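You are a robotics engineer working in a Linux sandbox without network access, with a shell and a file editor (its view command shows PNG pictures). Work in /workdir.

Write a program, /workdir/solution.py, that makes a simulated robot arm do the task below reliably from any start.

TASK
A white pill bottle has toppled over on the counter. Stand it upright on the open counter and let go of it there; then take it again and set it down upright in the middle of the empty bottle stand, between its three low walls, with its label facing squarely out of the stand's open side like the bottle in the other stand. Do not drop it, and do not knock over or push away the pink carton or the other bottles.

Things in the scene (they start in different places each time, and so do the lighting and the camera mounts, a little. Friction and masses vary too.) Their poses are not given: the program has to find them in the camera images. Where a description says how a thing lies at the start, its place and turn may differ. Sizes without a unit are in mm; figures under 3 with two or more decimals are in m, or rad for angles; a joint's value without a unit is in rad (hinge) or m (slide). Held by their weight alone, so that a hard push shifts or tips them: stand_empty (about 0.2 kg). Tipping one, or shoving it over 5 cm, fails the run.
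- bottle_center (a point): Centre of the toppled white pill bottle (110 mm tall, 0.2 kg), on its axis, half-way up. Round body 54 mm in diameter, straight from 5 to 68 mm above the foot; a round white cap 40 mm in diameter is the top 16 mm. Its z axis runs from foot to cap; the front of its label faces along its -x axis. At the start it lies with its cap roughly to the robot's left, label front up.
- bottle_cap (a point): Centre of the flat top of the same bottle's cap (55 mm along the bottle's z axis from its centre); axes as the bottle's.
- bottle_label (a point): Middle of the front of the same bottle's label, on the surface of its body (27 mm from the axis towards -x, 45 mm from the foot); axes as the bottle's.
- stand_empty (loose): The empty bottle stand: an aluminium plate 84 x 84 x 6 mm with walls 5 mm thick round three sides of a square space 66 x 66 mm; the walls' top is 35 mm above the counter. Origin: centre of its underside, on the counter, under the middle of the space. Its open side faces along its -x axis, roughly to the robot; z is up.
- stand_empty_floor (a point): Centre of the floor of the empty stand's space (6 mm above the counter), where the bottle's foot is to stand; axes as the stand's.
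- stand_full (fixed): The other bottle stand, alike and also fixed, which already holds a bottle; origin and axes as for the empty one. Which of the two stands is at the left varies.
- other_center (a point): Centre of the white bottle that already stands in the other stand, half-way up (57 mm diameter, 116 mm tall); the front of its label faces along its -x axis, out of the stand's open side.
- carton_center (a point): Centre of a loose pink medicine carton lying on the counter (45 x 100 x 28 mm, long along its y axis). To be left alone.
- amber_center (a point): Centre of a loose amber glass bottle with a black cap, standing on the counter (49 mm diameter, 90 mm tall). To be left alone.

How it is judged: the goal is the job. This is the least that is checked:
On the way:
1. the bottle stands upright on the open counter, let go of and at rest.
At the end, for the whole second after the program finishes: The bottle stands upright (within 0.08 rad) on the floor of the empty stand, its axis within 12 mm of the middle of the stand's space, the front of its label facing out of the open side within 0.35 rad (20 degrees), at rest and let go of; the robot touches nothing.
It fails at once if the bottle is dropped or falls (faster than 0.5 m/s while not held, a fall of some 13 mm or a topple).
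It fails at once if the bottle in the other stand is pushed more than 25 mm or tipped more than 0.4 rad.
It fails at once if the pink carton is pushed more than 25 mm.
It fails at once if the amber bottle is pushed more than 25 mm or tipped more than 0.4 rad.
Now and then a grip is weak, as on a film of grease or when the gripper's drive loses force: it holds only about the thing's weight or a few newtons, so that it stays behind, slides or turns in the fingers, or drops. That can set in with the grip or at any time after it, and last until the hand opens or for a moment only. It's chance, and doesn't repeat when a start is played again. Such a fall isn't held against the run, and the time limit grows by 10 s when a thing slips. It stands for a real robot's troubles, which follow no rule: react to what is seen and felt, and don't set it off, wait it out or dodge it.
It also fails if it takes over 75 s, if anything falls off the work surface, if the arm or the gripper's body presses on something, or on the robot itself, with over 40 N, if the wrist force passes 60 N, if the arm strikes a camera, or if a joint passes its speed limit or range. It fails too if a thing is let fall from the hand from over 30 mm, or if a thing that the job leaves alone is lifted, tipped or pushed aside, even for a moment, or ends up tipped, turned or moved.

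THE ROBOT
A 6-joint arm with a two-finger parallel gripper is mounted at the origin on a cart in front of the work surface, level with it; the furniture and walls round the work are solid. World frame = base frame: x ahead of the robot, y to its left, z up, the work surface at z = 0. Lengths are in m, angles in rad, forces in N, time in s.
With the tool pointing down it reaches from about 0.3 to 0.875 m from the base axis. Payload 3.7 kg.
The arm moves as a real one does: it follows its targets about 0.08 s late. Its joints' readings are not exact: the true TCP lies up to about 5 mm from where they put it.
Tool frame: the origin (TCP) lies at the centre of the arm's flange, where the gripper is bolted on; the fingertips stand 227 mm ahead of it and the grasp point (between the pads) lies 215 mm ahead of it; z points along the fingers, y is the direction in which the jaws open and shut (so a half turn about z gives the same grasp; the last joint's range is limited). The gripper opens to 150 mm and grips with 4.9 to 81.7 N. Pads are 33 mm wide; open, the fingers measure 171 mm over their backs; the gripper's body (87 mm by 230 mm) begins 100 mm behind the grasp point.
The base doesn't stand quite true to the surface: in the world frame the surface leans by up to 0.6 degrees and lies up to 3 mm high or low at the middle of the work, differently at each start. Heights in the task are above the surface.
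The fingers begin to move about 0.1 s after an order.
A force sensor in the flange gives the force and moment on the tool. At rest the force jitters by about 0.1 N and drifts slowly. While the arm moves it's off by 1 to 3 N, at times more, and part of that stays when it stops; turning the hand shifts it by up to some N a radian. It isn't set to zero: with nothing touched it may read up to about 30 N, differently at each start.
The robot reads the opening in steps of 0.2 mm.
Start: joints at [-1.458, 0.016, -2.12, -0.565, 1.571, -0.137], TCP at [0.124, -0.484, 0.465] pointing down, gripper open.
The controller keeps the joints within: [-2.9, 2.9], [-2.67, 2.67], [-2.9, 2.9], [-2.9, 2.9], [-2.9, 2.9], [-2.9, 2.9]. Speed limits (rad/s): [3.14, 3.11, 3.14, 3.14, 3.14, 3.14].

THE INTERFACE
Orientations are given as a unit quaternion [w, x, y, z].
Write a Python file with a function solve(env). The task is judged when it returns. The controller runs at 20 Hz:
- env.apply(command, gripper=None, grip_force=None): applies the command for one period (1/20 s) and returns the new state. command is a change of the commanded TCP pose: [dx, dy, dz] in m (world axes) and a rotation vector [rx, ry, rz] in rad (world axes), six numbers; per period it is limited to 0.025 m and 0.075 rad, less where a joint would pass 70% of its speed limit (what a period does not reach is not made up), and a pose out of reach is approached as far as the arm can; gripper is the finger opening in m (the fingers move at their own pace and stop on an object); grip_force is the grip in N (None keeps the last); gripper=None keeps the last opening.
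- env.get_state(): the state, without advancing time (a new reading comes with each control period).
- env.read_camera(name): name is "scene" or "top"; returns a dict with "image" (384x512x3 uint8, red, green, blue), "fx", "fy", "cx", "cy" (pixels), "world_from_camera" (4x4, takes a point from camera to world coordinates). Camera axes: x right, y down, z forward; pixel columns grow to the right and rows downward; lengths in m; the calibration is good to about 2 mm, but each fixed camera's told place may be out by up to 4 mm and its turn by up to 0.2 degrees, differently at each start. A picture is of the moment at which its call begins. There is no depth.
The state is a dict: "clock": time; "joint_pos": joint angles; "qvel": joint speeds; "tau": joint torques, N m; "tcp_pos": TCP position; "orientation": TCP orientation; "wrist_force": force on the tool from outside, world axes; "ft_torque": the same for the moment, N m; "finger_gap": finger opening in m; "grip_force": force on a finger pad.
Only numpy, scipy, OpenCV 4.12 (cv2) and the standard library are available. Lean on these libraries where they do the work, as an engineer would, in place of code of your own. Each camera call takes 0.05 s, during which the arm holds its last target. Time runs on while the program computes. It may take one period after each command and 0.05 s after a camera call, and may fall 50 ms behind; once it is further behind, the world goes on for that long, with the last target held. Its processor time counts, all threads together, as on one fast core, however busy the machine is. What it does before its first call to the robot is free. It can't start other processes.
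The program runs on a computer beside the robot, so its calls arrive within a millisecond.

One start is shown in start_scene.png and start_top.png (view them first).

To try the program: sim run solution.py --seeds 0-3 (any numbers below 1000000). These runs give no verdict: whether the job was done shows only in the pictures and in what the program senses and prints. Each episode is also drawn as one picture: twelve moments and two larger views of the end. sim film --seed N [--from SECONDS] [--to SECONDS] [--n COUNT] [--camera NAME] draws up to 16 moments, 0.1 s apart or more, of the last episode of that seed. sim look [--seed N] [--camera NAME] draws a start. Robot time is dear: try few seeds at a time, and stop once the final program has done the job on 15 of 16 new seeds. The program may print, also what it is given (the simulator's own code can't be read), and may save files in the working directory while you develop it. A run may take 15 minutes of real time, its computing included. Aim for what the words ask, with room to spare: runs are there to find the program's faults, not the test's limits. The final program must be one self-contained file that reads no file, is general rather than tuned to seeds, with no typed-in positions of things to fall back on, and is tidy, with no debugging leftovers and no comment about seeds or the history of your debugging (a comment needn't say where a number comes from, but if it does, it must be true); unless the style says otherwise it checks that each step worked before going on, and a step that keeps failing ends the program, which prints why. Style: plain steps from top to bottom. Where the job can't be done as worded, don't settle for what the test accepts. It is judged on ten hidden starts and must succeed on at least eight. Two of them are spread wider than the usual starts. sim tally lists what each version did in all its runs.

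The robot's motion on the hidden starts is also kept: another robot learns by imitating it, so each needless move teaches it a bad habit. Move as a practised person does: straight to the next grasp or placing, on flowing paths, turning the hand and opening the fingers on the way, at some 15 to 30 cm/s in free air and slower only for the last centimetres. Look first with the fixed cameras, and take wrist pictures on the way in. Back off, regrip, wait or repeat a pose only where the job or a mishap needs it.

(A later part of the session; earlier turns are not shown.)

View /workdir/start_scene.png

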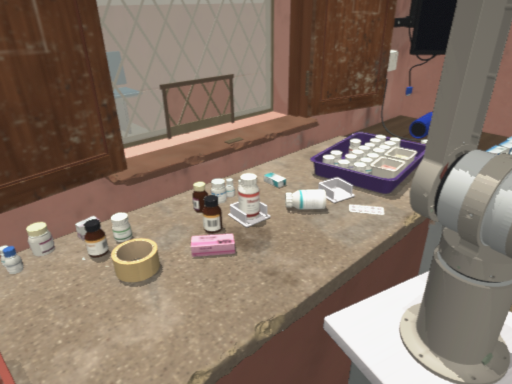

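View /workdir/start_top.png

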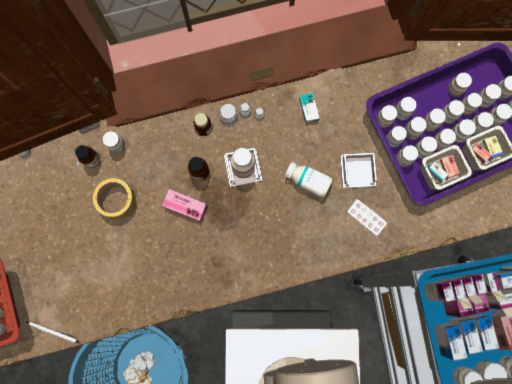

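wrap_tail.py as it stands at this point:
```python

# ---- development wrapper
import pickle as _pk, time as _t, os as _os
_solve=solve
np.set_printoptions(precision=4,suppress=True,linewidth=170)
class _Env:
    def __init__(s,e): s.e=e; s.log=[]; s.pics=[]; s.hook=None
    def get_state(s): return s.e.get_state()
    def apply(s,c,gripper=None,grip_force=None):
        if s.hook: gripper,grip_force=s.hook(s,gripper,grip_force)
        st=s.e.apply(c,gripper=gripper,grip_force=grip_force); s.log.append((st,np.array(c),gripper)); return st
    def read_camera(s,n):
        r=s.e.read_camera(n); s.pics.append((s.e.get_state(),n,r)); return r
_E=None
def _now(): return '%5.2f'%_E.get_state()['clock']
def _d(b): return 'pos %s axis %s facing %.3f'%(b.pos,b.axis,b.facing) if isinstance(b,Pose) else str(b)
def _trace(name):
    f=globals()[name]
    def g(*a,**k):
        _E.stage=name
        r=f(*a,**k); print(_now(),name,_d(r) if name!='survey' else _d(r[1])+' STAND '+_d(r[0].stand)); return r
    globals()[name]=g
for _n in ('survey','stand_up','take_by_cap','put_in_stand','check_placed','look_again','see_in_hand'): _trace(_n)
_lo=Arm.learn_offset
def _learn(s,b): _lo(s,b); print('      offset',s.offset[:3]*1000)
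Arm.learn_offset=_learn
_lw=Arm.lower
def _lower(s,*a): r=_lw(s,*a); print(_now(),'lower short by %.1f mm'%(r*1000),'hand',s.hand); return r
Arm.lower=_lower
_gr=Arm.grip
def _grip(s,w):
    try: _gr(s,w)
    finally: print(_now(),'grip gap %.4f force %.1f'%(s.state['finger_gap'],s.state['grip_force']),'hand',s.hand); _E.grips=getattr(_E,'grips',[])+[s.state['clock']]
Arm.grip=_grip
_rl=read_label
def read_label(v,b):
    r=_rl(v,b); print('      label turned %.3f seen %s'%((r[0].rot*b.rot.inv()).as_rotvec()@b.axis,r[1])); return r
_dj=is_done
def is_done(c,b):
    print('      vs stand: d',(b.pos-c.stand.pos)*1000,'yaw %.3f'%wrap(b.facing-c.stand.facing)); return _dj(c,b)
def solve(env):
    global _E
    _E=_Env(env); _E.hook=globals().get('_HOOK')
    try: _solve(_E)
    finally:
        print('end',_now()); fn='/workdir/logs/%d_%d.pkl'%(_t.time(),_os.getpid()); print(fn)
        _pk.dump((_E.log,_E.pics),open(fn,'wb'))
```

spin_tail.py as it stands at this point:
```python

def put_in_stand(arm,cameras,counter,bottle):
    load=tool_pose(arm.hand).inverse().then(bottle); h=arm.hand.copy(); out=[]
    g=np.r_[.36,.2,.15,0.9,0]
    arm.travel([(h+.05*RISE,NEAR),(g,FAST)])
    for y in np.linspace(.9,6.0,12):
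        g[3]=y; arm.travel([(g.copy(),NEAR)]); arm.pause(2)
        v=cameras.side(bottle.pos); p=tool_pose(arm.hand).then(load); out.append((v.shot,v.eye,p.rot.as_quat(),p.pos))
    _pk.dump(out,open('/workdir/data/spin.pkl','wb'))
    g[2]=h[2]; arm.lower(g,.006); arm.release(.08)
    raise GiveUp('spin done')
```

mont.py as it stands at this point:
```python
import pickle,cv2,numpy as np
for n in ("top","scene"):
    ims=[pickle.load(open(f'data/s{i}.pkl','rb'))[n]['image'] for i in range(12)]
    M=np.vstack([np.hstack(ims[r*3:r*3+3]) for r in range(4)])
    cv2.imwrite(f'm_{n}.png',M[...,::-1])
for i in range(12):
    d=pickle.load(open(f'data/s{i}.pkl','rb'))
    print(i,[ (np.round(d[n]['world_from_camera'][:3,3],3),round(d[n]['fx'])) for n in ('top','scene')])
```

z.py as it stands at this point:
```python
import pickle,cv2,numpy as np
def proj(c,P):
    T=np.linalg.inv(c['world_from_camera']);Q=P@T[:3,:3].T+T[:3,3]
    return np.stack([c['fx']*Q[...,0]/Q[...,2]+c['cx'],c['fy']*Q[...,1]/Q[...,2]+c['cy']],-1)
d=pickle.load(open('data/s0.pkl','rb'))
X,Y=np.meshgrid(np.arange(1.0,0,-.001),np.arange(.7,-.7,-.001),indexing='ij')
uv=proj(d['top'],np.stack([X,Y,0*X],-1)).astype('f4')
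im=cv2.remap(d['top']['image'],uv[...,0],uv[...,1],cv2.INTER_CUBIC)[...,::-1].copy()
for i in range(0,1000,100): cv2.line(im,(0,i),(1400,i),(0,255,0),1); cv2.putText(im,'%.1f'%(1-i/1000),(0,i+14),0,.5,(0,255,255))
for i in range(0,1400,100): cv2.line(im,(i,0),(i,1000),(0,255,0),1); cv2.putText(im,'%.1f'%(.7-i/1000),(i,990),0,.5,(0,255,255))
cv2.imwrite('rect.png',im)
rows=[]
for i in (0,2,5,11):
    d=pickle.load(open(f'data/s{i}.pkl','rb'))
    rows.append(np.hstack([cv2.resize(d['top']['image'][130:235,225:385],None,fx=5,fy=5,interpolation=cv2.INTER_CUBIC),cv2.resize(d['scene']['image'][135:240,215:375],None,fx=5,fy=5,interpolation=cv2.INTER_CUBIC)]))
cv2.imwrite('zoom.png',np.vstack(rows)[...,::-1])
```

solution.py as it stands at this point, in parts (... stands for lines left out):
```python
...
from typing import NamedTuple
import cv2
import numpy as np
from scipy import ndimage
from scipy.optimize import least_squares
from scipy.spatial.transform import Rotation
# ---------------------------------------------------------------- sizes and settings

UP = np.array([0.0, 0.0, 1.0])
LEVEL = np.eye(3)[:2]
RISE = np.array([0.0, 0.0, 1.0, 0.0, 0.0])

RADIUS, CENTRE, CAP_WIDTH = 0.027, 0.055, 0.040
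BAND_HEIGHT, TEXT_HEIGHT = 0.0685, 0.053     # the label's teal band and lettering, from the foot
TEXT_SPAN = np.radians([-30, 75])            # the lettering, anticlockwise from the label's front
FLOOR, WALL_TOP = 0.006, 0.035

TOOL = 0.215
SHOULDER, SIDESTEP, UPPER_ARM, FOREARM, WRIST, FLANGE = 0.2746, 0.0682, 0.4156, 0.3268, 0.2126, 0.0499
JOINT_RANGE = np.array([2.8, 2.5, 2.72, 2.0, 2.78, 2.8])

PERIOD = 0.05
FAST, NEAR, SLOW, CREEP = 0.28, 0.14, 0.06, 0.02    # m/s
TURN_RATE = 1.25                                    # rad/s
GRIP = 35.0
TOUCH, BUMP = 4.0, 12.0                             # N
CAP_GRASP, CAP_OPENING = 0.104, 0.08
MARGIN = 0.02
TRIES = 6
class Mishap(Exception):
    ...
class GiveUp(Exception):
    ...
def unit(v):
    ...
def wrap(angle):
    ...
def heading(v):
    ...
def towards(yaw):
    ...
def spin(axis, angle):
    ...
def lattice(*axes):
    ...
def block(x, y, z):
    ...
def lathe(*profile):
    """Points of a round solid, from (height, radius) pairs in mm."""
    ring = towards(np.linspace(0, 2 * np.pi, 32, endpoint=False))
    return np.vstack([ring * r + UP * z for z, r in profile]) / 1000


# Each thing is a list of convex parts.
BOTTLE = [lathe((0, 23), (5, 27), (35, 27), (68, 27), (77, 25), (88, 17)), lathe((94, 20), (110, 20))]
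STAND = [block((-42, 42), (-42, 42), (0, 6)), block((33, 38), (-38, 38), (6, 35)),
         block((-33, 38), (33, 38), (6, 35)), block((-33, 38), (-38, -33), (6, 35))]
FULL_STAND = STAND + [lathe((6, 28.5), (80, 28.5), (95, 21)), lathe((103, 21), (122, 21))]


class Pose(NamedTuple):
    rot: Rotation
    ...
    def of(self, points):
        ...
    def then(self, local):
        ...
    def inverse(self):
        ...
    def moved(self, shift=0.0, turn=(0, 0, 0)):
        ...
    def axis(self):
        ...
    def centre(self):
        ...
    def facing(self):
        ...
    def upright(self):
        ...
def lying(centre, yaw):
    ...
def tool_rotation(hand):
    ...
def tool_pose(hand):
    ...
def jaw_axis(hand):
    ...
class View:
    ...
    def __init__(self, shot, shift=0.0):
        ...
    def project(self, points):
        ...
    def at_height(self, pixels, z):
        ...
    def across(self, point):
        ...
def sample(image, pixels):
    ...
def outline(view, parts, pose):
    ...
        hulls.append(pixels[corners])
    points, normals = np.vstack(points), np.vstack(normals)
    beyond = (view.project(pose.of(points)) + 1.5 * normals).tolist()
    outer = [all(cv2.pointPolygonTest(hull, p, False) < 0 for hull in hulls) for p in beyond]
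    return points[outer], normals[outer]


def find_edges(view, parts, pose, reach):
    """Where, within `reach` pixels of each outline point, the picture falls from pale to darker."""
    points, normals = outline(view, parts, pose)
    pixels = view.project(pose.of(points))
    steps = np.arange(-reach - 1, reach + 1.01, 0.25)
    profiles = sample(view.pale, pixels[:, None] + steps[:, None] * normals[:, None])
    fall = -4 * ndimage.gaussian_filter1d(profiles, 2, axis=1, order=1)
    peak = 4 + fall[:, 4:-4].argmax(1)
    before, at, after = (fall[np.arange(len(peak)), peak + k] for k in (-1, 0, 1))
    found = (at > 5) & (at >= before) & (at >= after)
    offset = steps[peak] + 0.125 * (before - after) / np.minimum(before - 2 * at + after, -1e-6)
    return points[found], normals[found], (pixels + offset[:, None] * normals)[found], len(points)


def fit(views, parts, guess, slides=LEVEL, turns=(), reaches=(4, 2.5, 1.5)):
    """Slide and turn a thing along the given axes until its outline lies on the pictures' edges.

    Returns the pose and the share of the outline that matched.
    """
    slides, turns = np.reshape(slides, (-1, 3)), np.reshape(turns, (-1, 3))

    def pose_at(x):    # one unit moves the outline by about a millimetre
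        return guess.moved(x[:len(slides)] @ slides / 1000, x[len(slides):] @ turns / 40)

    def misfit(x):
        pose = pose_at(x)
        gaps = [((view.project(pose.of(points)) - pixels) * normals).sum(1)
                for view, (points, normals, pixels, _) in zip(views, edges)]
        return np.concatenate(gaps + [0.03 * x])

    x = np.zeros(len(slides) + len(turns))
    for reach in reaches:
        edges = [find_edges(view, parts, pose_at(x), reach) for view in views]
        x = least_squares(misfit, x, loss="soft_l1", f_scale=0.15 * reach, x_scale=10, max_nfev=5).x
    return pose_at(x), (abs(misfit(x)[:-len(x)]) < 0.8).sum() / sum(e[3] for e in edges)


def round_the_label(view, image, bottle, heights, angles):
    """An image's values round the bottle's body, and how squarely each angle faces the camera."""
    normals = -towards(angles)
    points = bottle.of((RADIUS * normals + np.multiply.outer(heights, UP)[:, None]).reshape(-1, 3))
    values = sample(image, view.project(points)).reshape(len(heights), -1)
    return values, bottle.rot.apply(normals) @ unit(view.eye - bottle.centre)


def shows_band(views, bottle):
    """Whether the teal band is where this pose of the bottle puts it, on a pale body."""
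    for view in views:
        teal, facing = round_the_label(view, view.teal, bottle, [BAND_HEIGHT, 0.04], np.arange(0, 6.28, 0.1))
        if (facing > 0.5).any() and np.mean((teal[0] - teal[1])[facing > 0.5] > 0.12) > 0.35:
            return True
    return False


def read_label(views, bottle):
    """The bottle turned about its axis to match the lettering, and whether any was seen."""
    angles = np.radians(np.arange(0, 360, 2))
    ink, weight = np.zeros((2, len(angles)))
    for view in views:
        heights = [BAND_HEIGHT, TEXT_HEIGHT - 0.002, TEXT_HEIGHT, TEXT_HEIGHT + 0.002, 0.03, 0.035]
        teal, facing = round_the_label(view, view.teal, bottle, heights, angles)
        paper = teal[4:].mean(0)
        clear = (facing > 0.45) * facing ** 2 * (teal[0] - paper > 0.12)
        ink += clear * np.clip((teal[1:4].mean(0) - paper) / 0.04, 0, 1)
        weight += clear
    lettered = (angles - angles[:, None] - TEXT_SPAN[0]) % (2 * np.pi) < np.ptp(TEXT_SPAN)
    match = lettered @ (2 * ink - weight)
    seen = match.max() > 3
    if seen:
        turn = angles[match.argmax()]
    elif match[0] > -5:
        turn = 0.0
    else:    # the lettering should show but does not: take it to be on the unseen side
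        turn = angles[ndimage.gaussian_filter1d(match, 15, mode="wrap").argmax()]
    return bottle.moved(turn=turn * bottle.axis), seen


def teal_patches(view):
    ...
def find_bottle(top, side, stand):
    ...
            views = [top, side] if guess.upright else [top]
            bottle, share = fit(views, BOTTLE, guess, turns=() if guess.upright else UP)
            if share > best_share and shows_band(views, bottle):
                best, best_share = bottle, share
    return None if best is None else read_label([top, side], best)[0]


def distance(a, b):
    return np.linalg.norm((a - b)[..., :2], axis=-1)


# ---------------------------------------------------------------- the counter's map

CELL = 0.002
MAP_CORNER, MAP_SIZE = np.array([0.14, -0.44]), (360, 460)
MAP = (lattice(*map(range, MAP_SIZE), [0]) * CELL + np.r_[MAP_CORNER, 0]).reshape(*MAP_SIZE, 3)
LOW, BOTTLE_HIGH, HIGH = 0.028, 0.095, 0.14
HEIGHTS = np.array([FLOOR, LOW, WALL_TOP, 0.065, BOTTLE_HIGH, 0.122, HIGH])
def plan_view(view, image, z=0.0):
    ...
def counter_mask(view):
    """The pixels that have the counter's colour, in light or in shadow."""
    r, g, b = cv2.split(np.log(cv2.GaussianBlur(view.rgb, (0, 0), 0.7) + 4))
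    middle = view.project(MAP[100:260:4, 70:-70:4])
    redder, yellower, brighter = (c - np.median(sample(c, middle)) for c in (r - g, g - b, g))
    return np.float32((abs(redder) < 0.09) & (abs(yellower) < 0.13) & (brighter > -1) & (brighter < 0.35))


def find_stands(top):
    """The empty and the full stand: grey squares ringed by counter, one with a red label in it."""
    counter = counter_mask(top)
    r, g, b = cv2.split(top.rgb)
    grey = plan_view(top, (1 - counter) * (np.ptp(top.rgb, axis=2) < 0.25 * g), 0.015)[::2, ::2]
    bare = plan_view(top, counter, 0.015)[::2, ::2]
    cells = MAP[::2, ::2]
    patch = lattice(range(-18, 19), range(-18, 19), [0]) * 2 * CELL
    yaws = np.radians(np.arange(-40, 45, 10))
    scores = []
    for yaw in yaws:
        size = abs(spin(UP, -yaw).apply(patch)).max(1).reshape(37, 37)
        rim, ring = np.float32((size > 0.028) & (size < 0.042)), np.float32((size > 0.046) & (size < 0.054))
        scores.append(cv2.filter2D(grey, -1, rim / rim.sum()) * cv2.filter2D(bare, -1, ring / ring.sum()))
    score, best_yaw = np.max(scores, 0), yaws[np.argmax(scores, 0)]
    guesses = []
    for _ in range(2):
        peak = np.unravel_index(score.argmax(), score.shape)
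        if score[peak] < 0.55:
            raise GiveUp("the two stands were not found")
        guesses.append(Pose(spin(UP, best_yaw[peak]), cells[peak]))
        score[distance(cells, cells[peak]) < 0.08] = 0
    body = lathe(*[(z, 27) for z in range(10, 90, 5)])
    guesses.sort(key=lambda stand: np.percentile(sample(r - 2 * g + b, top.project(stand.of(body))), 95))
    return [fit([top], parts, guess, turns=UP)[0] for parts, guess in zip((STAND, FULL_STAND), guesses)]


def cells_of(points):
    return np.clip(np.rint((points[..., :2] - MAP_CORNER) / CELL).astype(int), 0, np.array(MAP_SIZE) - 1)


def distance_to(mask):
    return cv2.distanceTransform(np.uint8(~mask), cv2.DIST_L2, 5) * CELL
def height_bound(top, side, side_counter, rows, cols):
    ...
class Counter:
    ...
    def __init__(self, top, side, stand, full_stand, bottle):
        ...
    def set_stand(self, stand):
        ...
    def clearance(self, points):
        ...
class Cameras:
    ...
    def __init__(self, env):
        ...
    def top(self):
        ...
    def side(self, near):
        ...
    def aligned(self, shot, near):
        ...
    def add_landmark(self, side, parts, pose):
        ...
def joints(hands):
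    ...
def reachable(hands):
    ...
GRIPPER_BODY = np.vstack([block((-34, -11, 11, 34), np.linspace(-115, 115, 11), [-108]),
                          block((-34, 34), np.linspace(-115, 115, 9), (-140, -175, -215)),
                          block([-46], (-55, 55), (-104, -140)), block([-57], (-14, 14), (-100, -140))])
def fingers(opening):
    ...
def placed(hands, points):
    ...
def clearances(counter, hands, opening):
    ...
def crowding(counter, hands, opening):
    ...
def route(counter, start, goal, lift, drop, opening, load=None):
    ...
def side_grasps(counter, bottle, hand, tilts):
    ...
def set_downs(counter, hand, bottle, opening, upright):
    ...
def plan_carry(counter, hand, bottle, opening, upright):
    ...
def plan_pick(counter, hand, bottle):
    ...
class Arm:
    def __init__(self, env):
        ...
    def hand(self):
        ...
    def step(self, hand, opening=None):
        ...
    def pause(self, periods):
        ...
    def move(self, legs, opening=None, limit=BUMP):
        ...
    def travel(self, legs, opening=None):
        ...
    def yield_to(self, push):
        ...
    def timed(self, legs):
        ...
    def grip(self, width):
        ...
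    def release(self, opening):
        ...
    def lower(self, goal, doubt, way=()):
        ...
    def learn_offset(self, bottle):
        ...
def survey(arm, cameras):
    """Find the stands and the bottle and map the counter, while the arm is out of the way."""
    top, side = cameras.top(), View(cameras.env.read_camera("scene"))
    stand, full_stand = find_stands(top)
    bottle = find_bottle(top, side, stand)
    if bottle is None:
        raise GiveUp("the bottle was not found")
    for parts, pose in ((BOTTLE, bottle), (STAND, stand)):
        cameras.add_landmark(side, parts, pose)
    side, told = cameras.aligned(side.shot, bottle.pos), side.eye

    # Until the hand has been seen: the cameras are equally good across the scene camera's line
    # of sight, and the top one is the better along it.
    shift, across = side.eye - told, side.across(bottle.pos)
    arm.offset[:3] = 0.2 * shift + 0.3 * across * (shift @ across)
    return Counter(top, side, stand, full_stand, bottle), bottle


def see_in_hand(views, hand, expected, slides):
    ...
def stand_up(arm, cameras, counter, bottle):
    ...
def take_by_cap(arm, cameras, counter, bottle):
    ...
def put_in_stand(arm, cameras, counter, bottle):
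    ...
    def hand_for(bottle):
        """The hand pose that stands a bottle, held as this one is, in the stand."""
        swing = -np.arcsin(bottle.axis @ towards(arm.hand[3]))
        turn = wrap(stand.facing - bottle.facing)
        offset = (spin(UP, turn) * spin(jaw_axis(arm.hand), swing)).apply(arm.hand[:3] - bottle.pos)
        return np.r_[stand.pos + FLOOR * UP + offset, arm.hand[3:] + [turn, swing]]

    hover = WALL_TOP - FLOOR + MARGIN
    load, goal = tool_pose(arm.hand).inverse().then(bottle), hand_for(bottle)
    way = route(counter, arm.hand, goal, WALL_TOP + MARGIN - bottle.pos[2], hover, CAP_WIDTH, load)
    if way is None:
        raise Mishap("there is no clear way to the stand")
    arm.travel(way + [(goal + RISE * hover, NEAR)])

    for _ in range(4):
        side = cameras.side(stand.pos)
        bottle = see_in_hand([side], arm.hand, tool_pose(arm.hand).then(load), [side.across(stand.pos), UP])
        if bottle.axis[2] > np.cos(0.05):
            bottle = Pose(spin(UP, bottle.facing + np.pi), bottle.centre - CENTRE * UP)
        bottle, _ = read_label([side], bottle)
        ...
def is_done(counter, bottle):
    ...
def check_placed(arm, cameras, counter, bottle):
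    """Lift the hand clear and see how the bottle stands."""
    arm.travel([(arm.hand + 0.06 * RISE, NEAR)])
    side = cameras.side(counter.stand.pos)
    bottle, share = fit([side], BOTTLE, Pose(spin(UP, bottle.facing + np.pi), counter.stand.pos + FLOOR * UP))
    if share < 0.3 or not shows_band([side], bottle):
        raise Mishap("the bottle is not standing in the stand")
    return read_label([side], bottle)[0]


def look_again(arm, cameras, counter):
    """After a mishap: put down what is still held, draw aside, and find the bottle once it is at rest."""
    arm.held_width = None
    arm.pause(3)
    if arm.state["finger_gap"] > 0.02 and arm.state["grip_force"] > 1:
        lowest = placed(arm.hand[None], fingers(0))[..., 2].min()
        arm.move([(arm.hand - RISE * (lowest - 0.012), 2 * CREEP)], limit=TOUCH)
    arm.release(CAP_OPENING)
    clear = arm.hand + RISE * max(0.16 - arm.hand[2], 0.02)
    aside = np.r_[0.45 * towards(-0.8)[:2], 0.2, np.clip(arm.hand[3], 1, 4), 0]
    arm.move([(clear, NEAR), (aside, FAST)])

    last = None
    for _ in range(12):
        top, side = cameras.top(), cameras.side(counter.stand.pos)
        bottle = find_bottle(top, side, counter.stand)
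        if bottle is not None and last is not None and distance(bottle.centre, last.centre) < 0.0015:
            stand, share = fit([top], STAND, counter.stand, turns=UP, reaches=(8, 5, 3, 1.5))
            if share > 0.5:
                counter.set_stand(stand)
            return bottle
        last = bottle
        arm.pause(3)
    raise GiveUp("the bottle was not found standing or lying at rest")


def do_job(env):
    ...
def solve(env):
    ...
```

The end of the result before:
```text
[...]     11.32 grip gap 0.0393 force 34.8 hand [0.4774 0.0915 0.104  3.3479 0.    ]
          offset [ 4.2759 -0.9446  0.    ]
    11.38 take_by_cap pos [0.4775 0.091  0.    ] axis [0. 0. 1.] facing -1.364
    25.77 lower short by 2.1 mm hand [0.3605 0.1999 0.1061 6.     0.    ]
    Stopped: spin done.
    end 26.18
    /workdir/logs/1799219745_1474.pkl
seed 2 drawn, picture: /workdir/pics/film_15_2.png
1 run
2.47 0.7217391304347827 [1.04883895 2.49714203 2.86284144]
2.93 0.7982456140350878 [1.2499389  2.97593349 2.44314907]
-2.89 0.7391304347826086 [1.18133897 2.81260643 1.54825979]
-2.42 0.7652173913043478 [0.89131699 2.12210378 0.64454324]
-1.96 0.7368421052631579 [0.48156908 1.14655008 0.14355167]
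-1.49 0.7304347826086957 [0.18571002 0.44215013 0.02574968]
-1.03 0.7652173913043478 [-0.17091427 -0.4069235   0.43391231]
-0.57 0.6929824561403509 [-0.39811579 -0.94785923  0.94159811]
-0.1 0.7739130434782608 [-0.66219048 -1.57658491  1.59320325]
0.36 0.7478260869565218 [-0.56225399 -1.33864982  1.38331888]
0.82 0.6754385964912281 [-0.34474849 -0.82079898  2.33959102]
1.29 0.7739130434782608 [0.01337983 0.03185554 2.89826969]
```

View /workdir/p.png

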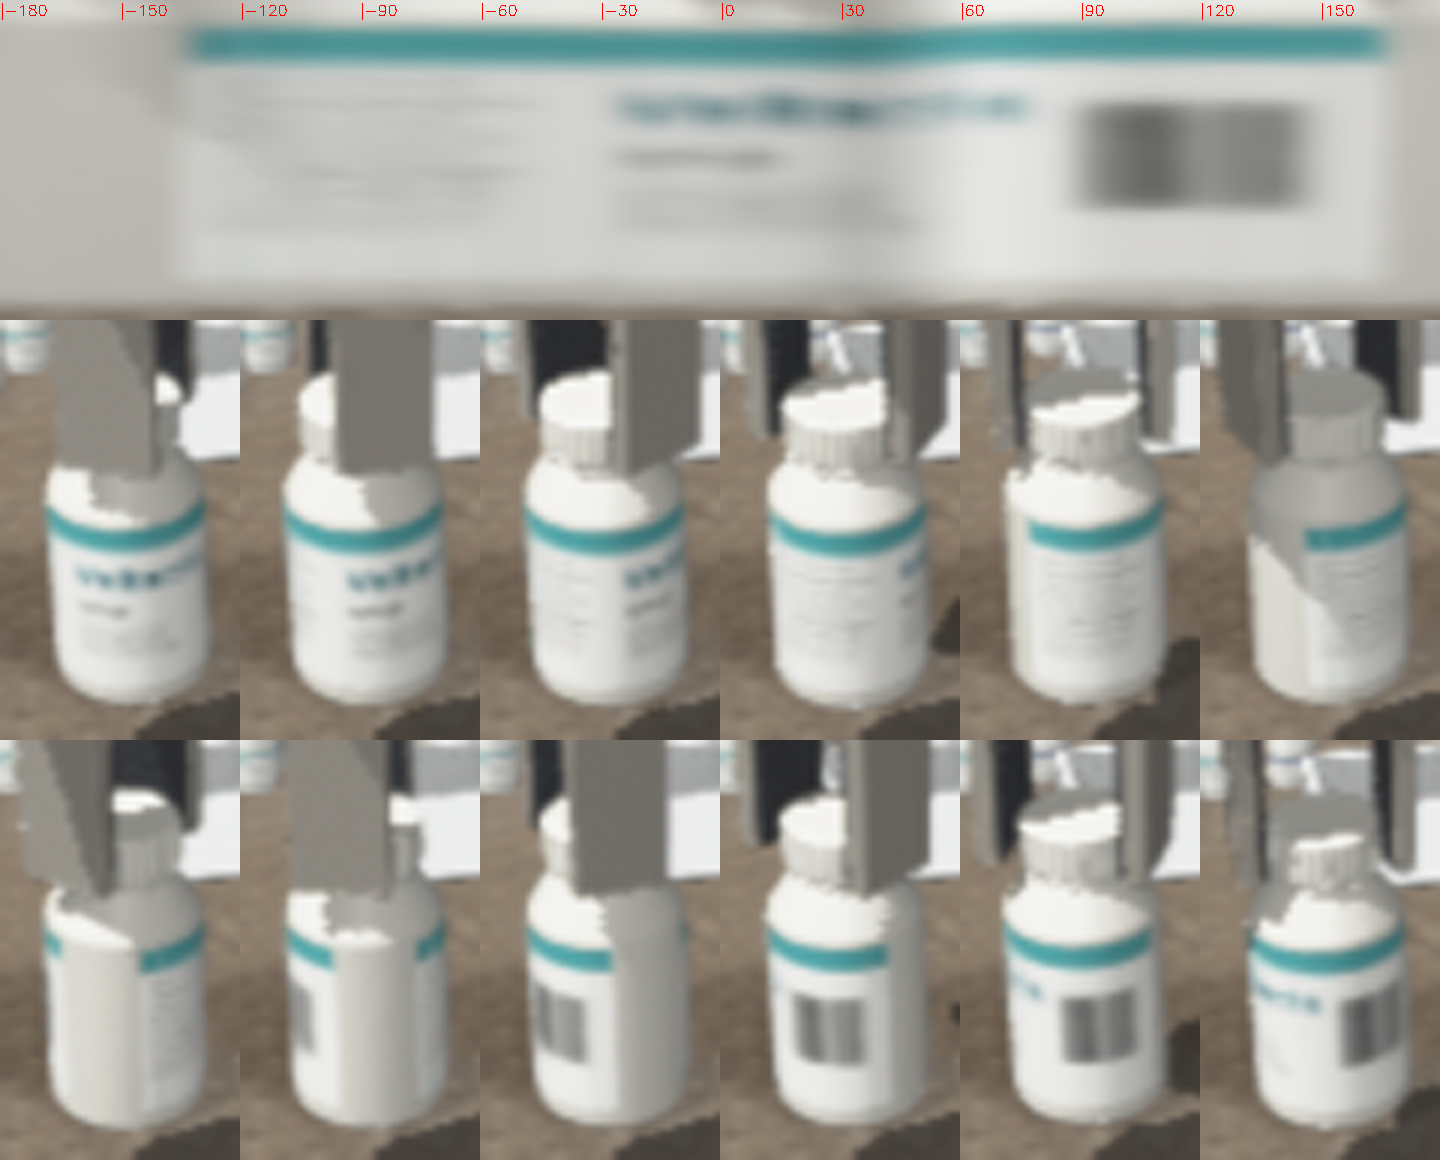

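```bash
cd /workdir; python3 - <<'E'
s=open('solution.py').read()
def sub(a,b,new):
    global s
    i=s.index(a); j=s.index(b,i); s=s[:i]+new+s[j:]
def rep(a,b):
    global s
    assert a in s,a
    s=s.replace(a,b)
sub("BAND_HEIGHT, TEXT_HEIGHT =","FLOOR, WALL_TOP",'''BAND_HEIGHT, TEXT_HEIGHT, BARCODE_HEIGHT = 0.0688, 0.053, 0.038    # on the label, from the foot
LABEL_SPANS = np.radians([(-136, 162), (-30, 74), (87, 143)])      # the same three, anticlockwise from the front
''')
rep("STAND = [block((-42","CAP_TOP = [lathe((110, 20))]\nSTAND = [block((-42")
sub("def find_edges","def fit(",'''def peaks(profiles, steps, least):
    """Each profile's highest peak, between the samples, and whether it is a true one above `least`."""
    peak = 4 + profiles[:, 4:-4].argmax(1)
    before, at, after = (profiles[np.arange(len(peak)), peak + k] for k in (-1, 0, 1))
    offset = steps[peak] + 0.125 * (before - after) / np.minimum(before - 2 * at + after, -1e-6)
    return offset, (at > least) & (at >= before) & (at >= after)


def find_lines(view, parts, pose, reach):
    """Match a thing's outline, and the bottle's teal band, to the picture within `reach` pixels.

    Returns model points, their normals in the picture, the pixels matched, and which were found.
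    """
    steps = np.arange(-reach - 1, reach + 1.01, 0.25)

    def search(image, points, normals, order, gain):
        pixels = view.project(pose.of(points))
        profiles = sample(image, pixels[:, None] + steps[:, None] * normals[:, None])
        offset, found = peaks(gain * ndimage.gaussian_filter1d(profiles, 2, axis=1, order=order), steps, 1)
        return points, normals, pixels + offset[:, None] * normals, found

    lines = [search(view.pale, *outline(view, parts, pose), order=1, gain=-0.8)]
    if parts is BOTTLE:
        ring = towards(np.arange(0, 6.28, 0.1))
        ring = RADIUS * ring[pose.rot.apply(ring) @ unit(view.eye - pose.centre) > 0.55] + BAND_HEIGHT * UP
        if len(ring):
            along = unit(view.project(pose.of(ring + 0.001 * UP)) - view.project(pose.of(ring)))
            lines.append(search(view.teal, ring, along, order=0, gain=8))
    return [np.concatenate(column) for column in zip(*lines)]


''')
rep('''        gaps = [((view.project(pose.of(points)) - pixels) * normals).sum(1)
                for view, (points, normals, pixels, _) in zip(views, edges)]''','''        gaps = [np.vecdot(view.project(pose.of(points)) - pixels, normals)[found]
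                for view, (points, normals, pixels, found) in zip(views, lines)]''')
rep("edges = [find_edges(view","lines = [find_lines(view")
rep("sum(e[3] for e in edges)","sum(len(line[0]) for line in lines)")
sub("def shows_band","def distance(",'''def shows_band(views, bottle):
    """Whether some of the teal band is where this pose of the bottle puts it."""
    for view in views:
        heights = BAND_HEIGHT + np.array([0, -0.008, 0.008])
        teal, facing = round_the_label(view, view.teal, bottle, heights, np.arange(0, 6.28, 0.1))
        if np.sum((teal[0] - teal[1:].max(0) > 0.1) & (facing > 0.4)) >= 3:
            return True
    return False


def read_label(views, bottle):
    """The bottle, turned about its axis so that its band, lettering and barcode match the pictures."""
    angles = np.radians(np.arange(0, 360, 1.5))
    marks = np.array([(angles - angles[:, None] - span[0]) % (2 * np.pi) < np.ptp(span) for span in LABEL_SPANS])
    match = 1.5 * np.cos(angles)    # where the pictures leave it open, keep to what was known
    for view in views:
        heights = [BAND_HEIGHT, TEXT_HEIGHT - 0.002, TEXT_HEIGHT, TEXT_HEIGHT + 0.002, BARCODE_HEIGHT, 0.061]
        teal, facing = round_the_label(view, view.teal, bottle, heights, angles)
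        green, _ = round_the_label(view, view.rgb[..., 1], bottle, heights, angles)
        weight = (facing > 0.42) * facing * (abs(teal[4]) < 0.1) * (green[5] > 70)
        text = ndimage.gaussian_filter1d(teal[1:4].mean(0) - teal[4], 2, mode="wrap")
        ink = [(teal[0] - teal[4]) / 0.3, text / max(0.6 * (text * (weight > 0)).max(), 0.03),
               (0.9 - green[4] / (green[5] + 1)) / 0.25]
        match += np.einsum("kta,ka->t", marks, weight * (2 * np.clip(ink, 0, 1) - 1))
    return bottle.moved(turn=angles[match.argmax()] * bottle.axis)


''')
sub("def find_stands","def cells_of",'''def silhouettes(top, z, beyond, yaws, count):
    """The best places for a pale shape ringed by counter, at height z, as (score, place, yaw).

    `beyond` gives, for points in the shape's own axes, how far outside of it they lie.
    """
    counter = counter_mask(top)
    r, g, b = cv2.split(top.rgb)
    pale = plan_view(top, (1 - counter) * (abs(r - g) + abs(g - b) < 0.3 * g), z)[::2, ::2]
    bare, cells = plan_view(top, counter, z)[::2, ::2], MAP[::2, ::2]
    patch = lattice(range(-18, 19), range(-18, 19), [0]) * 2 * CELL
    scores = []
    for yaw in yaws:
        gap = beyond(spin(UP, -yaw).apply(patch)).reshape(37, 37)
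        rim, ring = np.float32((gap > -0.014) & (gap < 0)), np.float32((gap > 0.004) & (gap < 0.012))
        scores.append(cv2.filter2D(pale, -1, rim / rim.sum()) * cv2.filter2D(bare, -1, ring / ring.sum()))
    score, best_yaw = np.max(scores, 0), yaws[np.argmax(scores, 0)]
    found = []
    for _ in range(count):
        peak = np.unravel_index(score.argmax(), score.shape)
        found.append((score[peak], cells[peak], best_yaw[peak]))
        score[distance(cells, cells[peak]) < 0.06] = 0
    return found


def find_stands(top):
    """The empty and the full stand: two pale squares, one with a red label in it."""
    squares = silhouettes(top, 0.015, lambda p: abs(p).max(1) - 0.042, np.radians(np.arange(-40, 45, 10)), 2)
    if squares[-1][0] < 0.55:
        raise GiveUp("the two stands were not found")
    redness = top.rgb @ np.float32([1, -2, 1])
    body = lathe(*[(z, 27) for z in range(10, 90, 5)])
    guesses = sorted((Pose(spin(UP, yaw), place) for _, place, yaw in squares),
                     key=lambda stand: np.percentile(sample(redness, top.project(stand.of(body))), 95))
    return [fit([top], parts, guess, turns=UP)[0] for parts, guess in zip((STAND, FULL_STAND), guesses)]


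def find_lying(top):
    """The bottle lying anywhere on the counter, or None."""
    def beyond(p):
        return np.maximum(abs(p[:, 0]) - CENTRE, abs(p[:, 1]) - np.interp(p[:, 0], (0.015, 0.035), (RADIUS, 0.02)))

    best, best_share = None, 0.5
    for _, place, yaw in silhouettes(top, RADIUS, beyond, np.radians(np.arange(0, 360, 15)), 4):
        for cap in (yaw, yaw + np.pi):
            bottle, share = fit([top], BOTTLE, lying(place, cap), turns=UP)
            if share > best_share and shows_band([top], bottle):
                best, best_share = bottle, share
    return best


def find_standing(top, side, counter):
    """The bottle standing in the empty stand or on what was bare counter, found by its cap, or None."""
    bright = plan_view(top, top.rgb[..., 2], 0.112)
    cap = cv2.blur(bright, (15, 15)) * ((counter.room > 0.015) | (distance(MAP, counter.stand.pos) < 0.015))
    for _ in range(3):
        place = MAP[np.unravel_index(cap.argmax(), cap.shape)]
        cap[distance(MAP, place) < 0.04] = 0
        floor = FLOOR * (distance(place, counter.stand.pos) < 0.03)
        bottle, share = fit([top], CAP_TOP, Pose(Rotation.identity(), place + floor * UP), reaches=(6, 4, 2, 1.5))
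        if share > 0.55 and (shows_band([side], bottle) or fit([top], BOTTLE, bottle)[1] > 0.75):
            return bottle
    return None


''')
rep('''    bottle = find_bottle(top, side, stand)
    if bottle is None:
        raise GiveUp("the bottle was not found")''','''    bottle = find_lying(top)
    if bottle is None:
        raise GiveUp("the toppled bottle was not found")
    bottle = read_label([top], bottle)''')
rep("bottle, _ = read_label([side], bottle)","bottle = read_label([side], bottle)")
rep("return read_label([side], bottle)[0]","return read_label([side], bottle)")
rep("bottle = find_bottle(top, side, counter.stand)","bottle = find_standing(top, side, counter) or find_lying(top)")
rep('''                counter.set_stand(stand)
            return bottle''','''                counter.set_stand(stand)
            return read_label([side if bottle.upright else top], bottle)''')
open('solution.py','w').write(s)
w=open('wrap_tail.py').read()
w=w.replace("print('      label turned %.3f seen %s'%((r[0].rot*b.rot.inv()).as_rotvec()@b.axis,r[1]))","print('      label turned %.3f'%((r.rot*b.rot.inv()).as_rotvec()@b.axis))")
open('wrap_tail.py','w').write(w)
E
cat > t6.py <<'E'
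from solution import *
import pickle,time,glob
np.set_printoptions(precision=4,suppress=True,linewidth=170)
dang=lambda r,b:np.degrees((r.rot*b.rot.inv()).as_rotvec()@b.axis)
for shot,eye,q,p in pickle.load(open('data/spin.pkl','rb')):
    v=View(shot); v.eye=eye; b=Pose(Rotation.from_quat(q),p)
    b,sh=fit([v],BOTTLE,b,[v.across(p),UP]); print(round(b.facing,2),round(sh,2),(b.pos-p)*1000,shows_band([v],b),[round(dang(read_label([v],b.moved(turn=UP*a)),b)) for a in (0,2,4)])
class E:
    def __init__(s,d): s.d=d
    def get_state(s): return s.d['state']
    def read_camera(s,n): return s.d[n]
un=[]
for i in range(12):
    d=pickle.load(open(f'data/s{i}.pkl','rb')); e=E(d); t=time.process_time()
    arm,cam=Arm(e),Cameras(e); c,b=survey(arm,cam)
    print(i,round(time.process_time()-t,2),b.centre,np.degrees(np.arcsin(np.cross(UP,b.rot.apply([-1,0,0]))@b.axis)).round(1),[m[1]*1000 for m in cam.landmarks],find_standing(cam.top(),cam.side(b.pos),c))
    v=cam.side(c.stand.pos); fs=fit([v],FULL_STAND,c.full_stand)[0]
    A=np.radians(np.arange(-100,100,.5));Z=np.arange(.09,0.04,-.0005)
    P=fs.of((-.0285*towards(A)+np.multiply.outer(Z,UP)[:,None]).reshape(-1,3)); u=cv2.remap(v.shot['image'],v.project(P).reshape(len(Z),-1,2).astype('f4'),None,cv2.INTER_CUBIC); u[:,140]=(0,0,255);u[:,200]=(0,255,0); un.append(u)
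    if i==0:
        log,pics=pickle.load(open(sorted(glob.glob('logs/*'))[0],'rb'))
        top=View(pics[9][2]); side=cam.aligned(pics[10][2],c.stand.pos)
        bb=find_standing(top,side,c); print('final',(bb.pos-c.stand.pos)*1000,wrap(read_label([side],bb).facing-c.stand.facing),find_lying(top))
        for k in (7,8,10):
            side=cam.aligned(pics[k][2],c.stand.pos)
            r,sh=fit([side],BOTTLE,Pose(c.stand.rot,c.stand.pos+(.0537 if k==7 else FLOOR)*UP)); print(k,(r.pos-c.stand.pos)*1000,sh,shows_band([side],r),wrap(read_label([side],r).facing-c.stand.facing))
cv2.imwrite('p.png',np.vstack([np.hstack(un[r*3:r*3+3]) for r in range(4)])[...,::-1])
E
OMP_NUM_THREADS=1 OPENBLAS_NUM_THREADS=1 python3 t6.py
```

View /workdir/p.png

```text
2.47 0.76 [1.0498 2.4994 2.5913] True [8, 7, 6]
2.93 0.83 [1.2505 2.9772 2.1527] True [4, 5, 4]
-2.89 0.77 [1.1813 2.8125 1.5199] True [3, 4, 1]
-2.42 0.78 [0.8918 2.1232 0.7537] True [3, 4, 1]
-1.96 0.76 [0.4813 1.146  0.2322] True [3, 2, 3]
-1.49 0.72 [0.1947 0.4636 0.0951] True [3, 4, 3]
-1.03 0.71 [-0.1723 -0.4102  0.4154] True [3, 4, 4]
-0.57 0.65 [-0.4048 -0.9637  1.1459] True [3, 4, 3]
-0.1 0.74 [-0.6639 -1.5806  1.9355] True [3, 4, 3]
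0.36 0.74 [-0.5582 -1.3289  1.9367] True [6, 5, 6]
0.82 0.7 [-0.3554 -0.8461  2.9686] True [4, 5, 4]
1.29 0.77 [0.0084 0.02   3.3036] True [5, 4, 4]
0 1.45 [ 0.4609 -0.0496  0.027 ] -0.0 [array([4.6191, 3.3977, 0.    ]), array([3.1069, 5.2871, 0.    ])] None
final [ 6.0009 -0.8906  6.    ] -0.03309109102213892 None
7 [ 0.425   1.2544 53.7   ] 0.6880733944954128 True 0.02617993877991509
8 [3.1459 1.3964 6.    ] 0.5471698113207547 True 0.0
10 [3.0547 1.3955 6.    ] 0.5283018867924528 True 0.0
1 1.44 [0.4491 0.0239 0.027 ] 1.5 [array([-2.6961,  2.0251,  0.    ]), array([-0.582 ,  2.2113,  0.    ])] None
2 1.43 [0.4847 0.0888 0.027 ] 0.0 [array([10.1838, -5.3184,  0.    ]), array([12.4656, -5.0378,  0.    ])] None
3 1.41 [ 0.4625 -0.043   0.027 ] -1.5 [array([-0.3678, -5.6607,  0.    ]), array([-3.9353, -3.0943,  0.    ])] None
4 1.4 [ 0.4466 -0.0493  0.027 ] 1.5 [array([-12.2777,   4.7909,   0.    ]), array([-10.1392,   2.1288,   0.    ])] None
5 1.41 [0.446  0.0677 0.027 ] 3.0 [array([-6.2918, -0.8394,  0.    ]), array([-5.2453, -0.884 ,  0.    ])] None
6 1.41 [0.4161 0.1027 0.027 ] -1.5 [array([-9.4196,  1.3137,  0.    ]), array([-8.8768,  3.8127,  0.    ])] None
7 1.41 [0.4482 0.0972 0.027 ] -0.0 [array([4.227 , 0.0147, 0.    ]), array([4.8165, 1.9978, 0.    ])] None
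8 1.39 [0.4977 0.0014 0.027 ] 1.5 [array([-9.2734, -0.2409,  0.    ]), array([-11.2977,   4.1278,   0.    ])] None
9 1.4 [0.4289 0.0699 0.027 ] 1.5 [array([ 6.3187, -0.3334,  0.    ]), array([6.0284, 1.3661, 0.    ])] None
10 1.41 [0.5453 0.0128 0.027 ] -0.0 [array([-5.362 ,  3.4866,  0.    ]), array([-5.0947,  3.4284,  0.    ])] None
11 1.44 [0.4367 0.0318 0.027 ] -0.0 [array([ 1.7039, -3.707 ,  0.    ]), array([ 2.4174, -4.2173,  0.    ])] None
```

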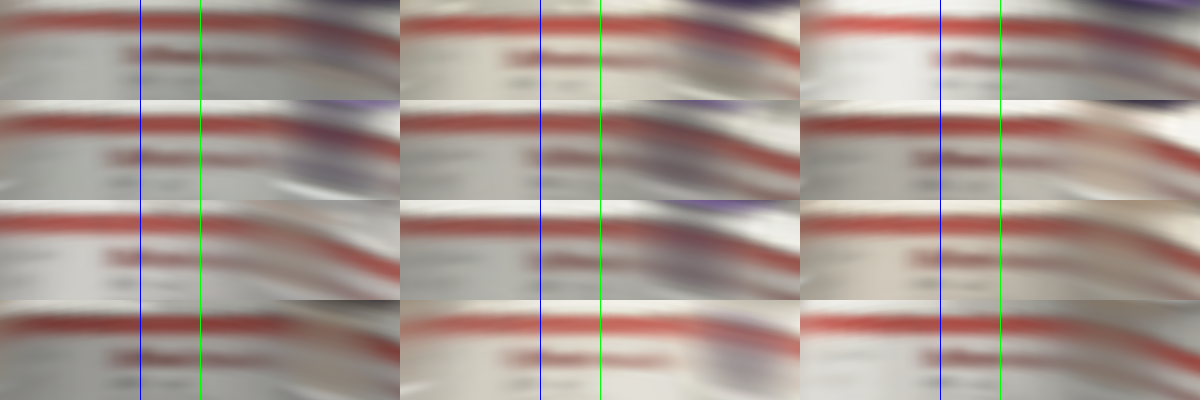

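```bash
cd /workdir; sed -i 's/np.radians(\[(-136, 162), (-30, 74), (87, 143)\])     /np.radians([(-149, 149), (-43, 61), (74, 130)])     /' solution.py; cat > t7.py <<'E'
from solution import *
import pickle,time,glob,cProfile,pstats
np.set_printoptions(precision=4,suppress=True,linewidth=170)
class E:
    def __init__(s,d): s.d=d
    def get_state(s): return s.d['state']
    def read_camera(s,n): return s.d[n]
e=E(pickle.load(open('data/s0.pkl','rb')));arm,cam=Arm(e),Cameras(e)
cProfile.run('c,b=survey(arm,cam)','prof'); pstats.Stats('prof').sort_stats('tottime').print_stats(8)
T=[]
def draw(v,items,c):
    o=v.project(c).astype(int)-25; im=cv2.resize(v.shot['image'][o[1]:o[1]+50,o[0]:o[0]+50],None,fx=10,fy=10,interpolation=cv2.INTER_CUBIC)
    for parts,pose,col in items:
        for p in v.project(pose.of(outline(v,parts,pose)[0])): cv2.circle(im,tuple(((p-o+.5)*10).astype(int)),2,col,-1)
    T.append(im)
L=sorted(glob.glob('logs/*'))
for f,p in zip(L,([.4664,-.0603,0],[.4774,.0915,0])):
    log,pics=pickle.load(open(f,'rb')); top=View(pics[5][2]); g=Pose(Rotation.identity(),np.array(p))
    a,sa=fit([top],BOTTLE,g); k,sk=fit([top],CAP_TOP,g); print(a.pos,sa,k.pos,sk); draw(top,[(BOTTLE,a,(255,0,0)),(CAP_TOP,k,(0,0,255))],a.centre)
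log,pics=pickle.load(open(L[0],'rb')); top=View(pics[9][2]); g=Pose(c.stand.rot,c.stand.pos+FLOOR*UP)
k,sk=fit([top],CAP_TOP,g); st=fit([top],STAND,c.stand,turns=UP)[0]; print(k.pos,sk,st.pos,c.stand.pos,fit([top],BOTTLE,g)); draw(top,[(BOTTLE,g,(255,0,0)),(CAP_TOP,k,(0,0,255)),(STAND,c.stand,(0,255,0))],g.centre)
cv2.imwrite('p.png',np.hstack(T)[...,::-1])
E
OMP_NUM_THREADS=1 OPENBLAS_NUM_THREADS=1 python3 t7.py
```

View /workdir/p.png

```text
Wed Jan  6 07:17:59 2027    prof

         134838 function calls (134620 primitive calls) in 1.604 seconds

   Ordered by: internal time
   List reduced from 407 to 8 due to restriction <8>

   ncalls  tottime  percall  cumtime  percall filename:lineno(function)
       66    1.114    0.017    1.114    0.017 {filter2D}
      694    0.021    0.000    0.029    0.000 /workdir/solution.py:107(moved)
     1645    0.020    0.000    0.020    0.000 /workdir/solution.py:98(of)
     2136    0.018    0.000    0.018    0.000 {method 'reduce' of 'numpy.ufunc' objects}
        9    0.016    0.002    0.016    0.002 {split}
      946    0.014    0.000    0.014    0.000 /workdir/solution.py:163(project)
       36    0.014    0.000    0.064    0.002 /workdir/solution.py:180(outline)


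[ 0.4663 -0.0603  0.    ] 0.9012345679012346 [ 0.4662 -0.0601  0.    ] 0.9285714285714286
[0.4775 0.0915 0.    ] 0.9230769230769231 [0.4772 0.0914 0.    ] 0.9047619047619048
[0.5703 0.0298 0.006 ] 1.0 [0.5644 0.0307 0.    ] [0.5643 0.0308 0.    ] (Pose(rot=Rotation.from_matrix(array([[ 0.9905, -0.1374,  0.    ],
                            [ 0.1374,  0.9905,  0.    ],
                            [ 0.    ,  0.    ,  1.    ]])), pos=array([0.5705, 0.0312, 0.006 ])), np.float64(0.4177215189873418))
```

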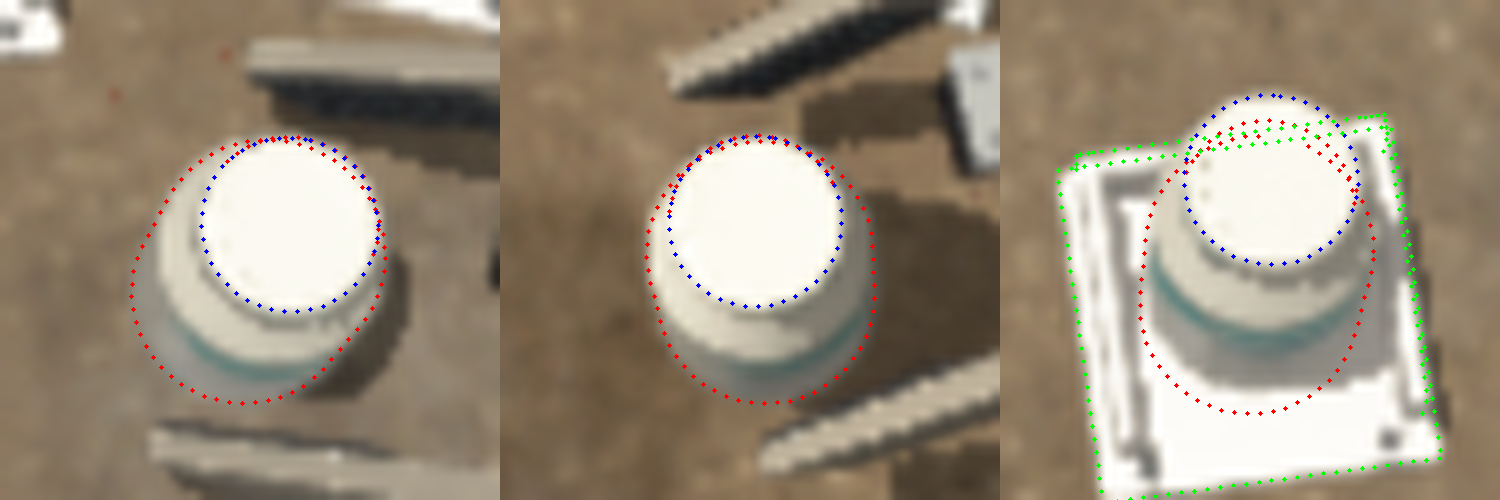

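```bash
cd /workdir; cat > t8.py <<'E'
from solution import *
import pickle,time,glob
np.set_printoptions(precision=4,suppress=True,linewidth=170)
for i in range(12):
    d=pickle.load(open(f'data/s{i}.pkl','rb')); top=View(d['top']); st,fs=find_stands(top)
    s2=fit([top],STAND,fs,turns=UP)[0]; k,sh=fit([top],[lathe((122,21))],fs); print(i,(k.pos-s2.pos)*1000,round(sh,2))
log,pics=pickle.load(open(sorted(glob.glob('logs/*'))[0],'rb'))
for s,c,g in log:
    if 11.7<s['clock']<12.5: print('%.2f'%s['clock'],s['tcp_pos']+Rotation.from_quat(s['orientation'],scalar_first=True).apply([0,0,.215]))
import scipy.signal,timeit
a=np.random.rand(180,230).astype('f4');k=np.random.rand(37,37).astype('f4');k[k<.7]=0
print(timeit.timeit(lambda:cv2.filter2D(a,-1,k),number=10)/10,timeit.timeit(lambda:cv2.matchTemplate(a,k,cv2.TM_CCORR),number=10)/10)
E
OMP_NUM_THREADS=1 OPENBLAS_NUM_THREADS=1 python3 t8.py
```

```text
0 [-0.4197 -1.087  -0.    ] 0.95
1 [ 0.0965 -1.33    0.    ] 0.86
2 [-0.8957 -1.3961  0.    ] 0.93
3 [-1.5334 -0.5453  0.    ] 0.95
4 [0.5875 0.4225 0.    ] 0.98
5 [-0.7012 -1.5078  0.    ] 0.95
6 [ 0.0246 -0.7989  0.    ] 0.98
7 [-1.5336 -0.9192  0.    ] 1.0
8 [ 0.3956 -1.3883 -0.    ] 0.98
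9 [-0.4984  0.0172  0.    ] 0.98
10 [-0.163  -1.0931  0.    ] 0.98
11 [-0.5548  0.0795  0.    ] 0.91
11.72 [0.5342 0.0071 0.1594]
11.78 [0.5394 0.012  0.1594]
11.82 [0.5445 0.0168 0.1594]
11.88 [0.5492 0.0212 0.1594]
11.93 [0.5533 0.025  0.1594]
11.97 [0.5563 0.0279 0.1594]
12.03 [0.5582 0.0297 0.1593]
12.07 [0.5592 0.0307 0.1592]
12.18 [0.5594 0.0311 0.1592]
12.22 [0.5594 0.031  0.1592]
12.28 [0.5594 0.031  0.1591]
12.32 [0.5595 0.031  0.1587]
12.38 [0.5601 0.031  0.1581]
12.43 [0.5603 0.031  0.1565]
12.47 [0.5602 0.031  0.154 ]
0.01615620170000511 0.0006694644999925004
```

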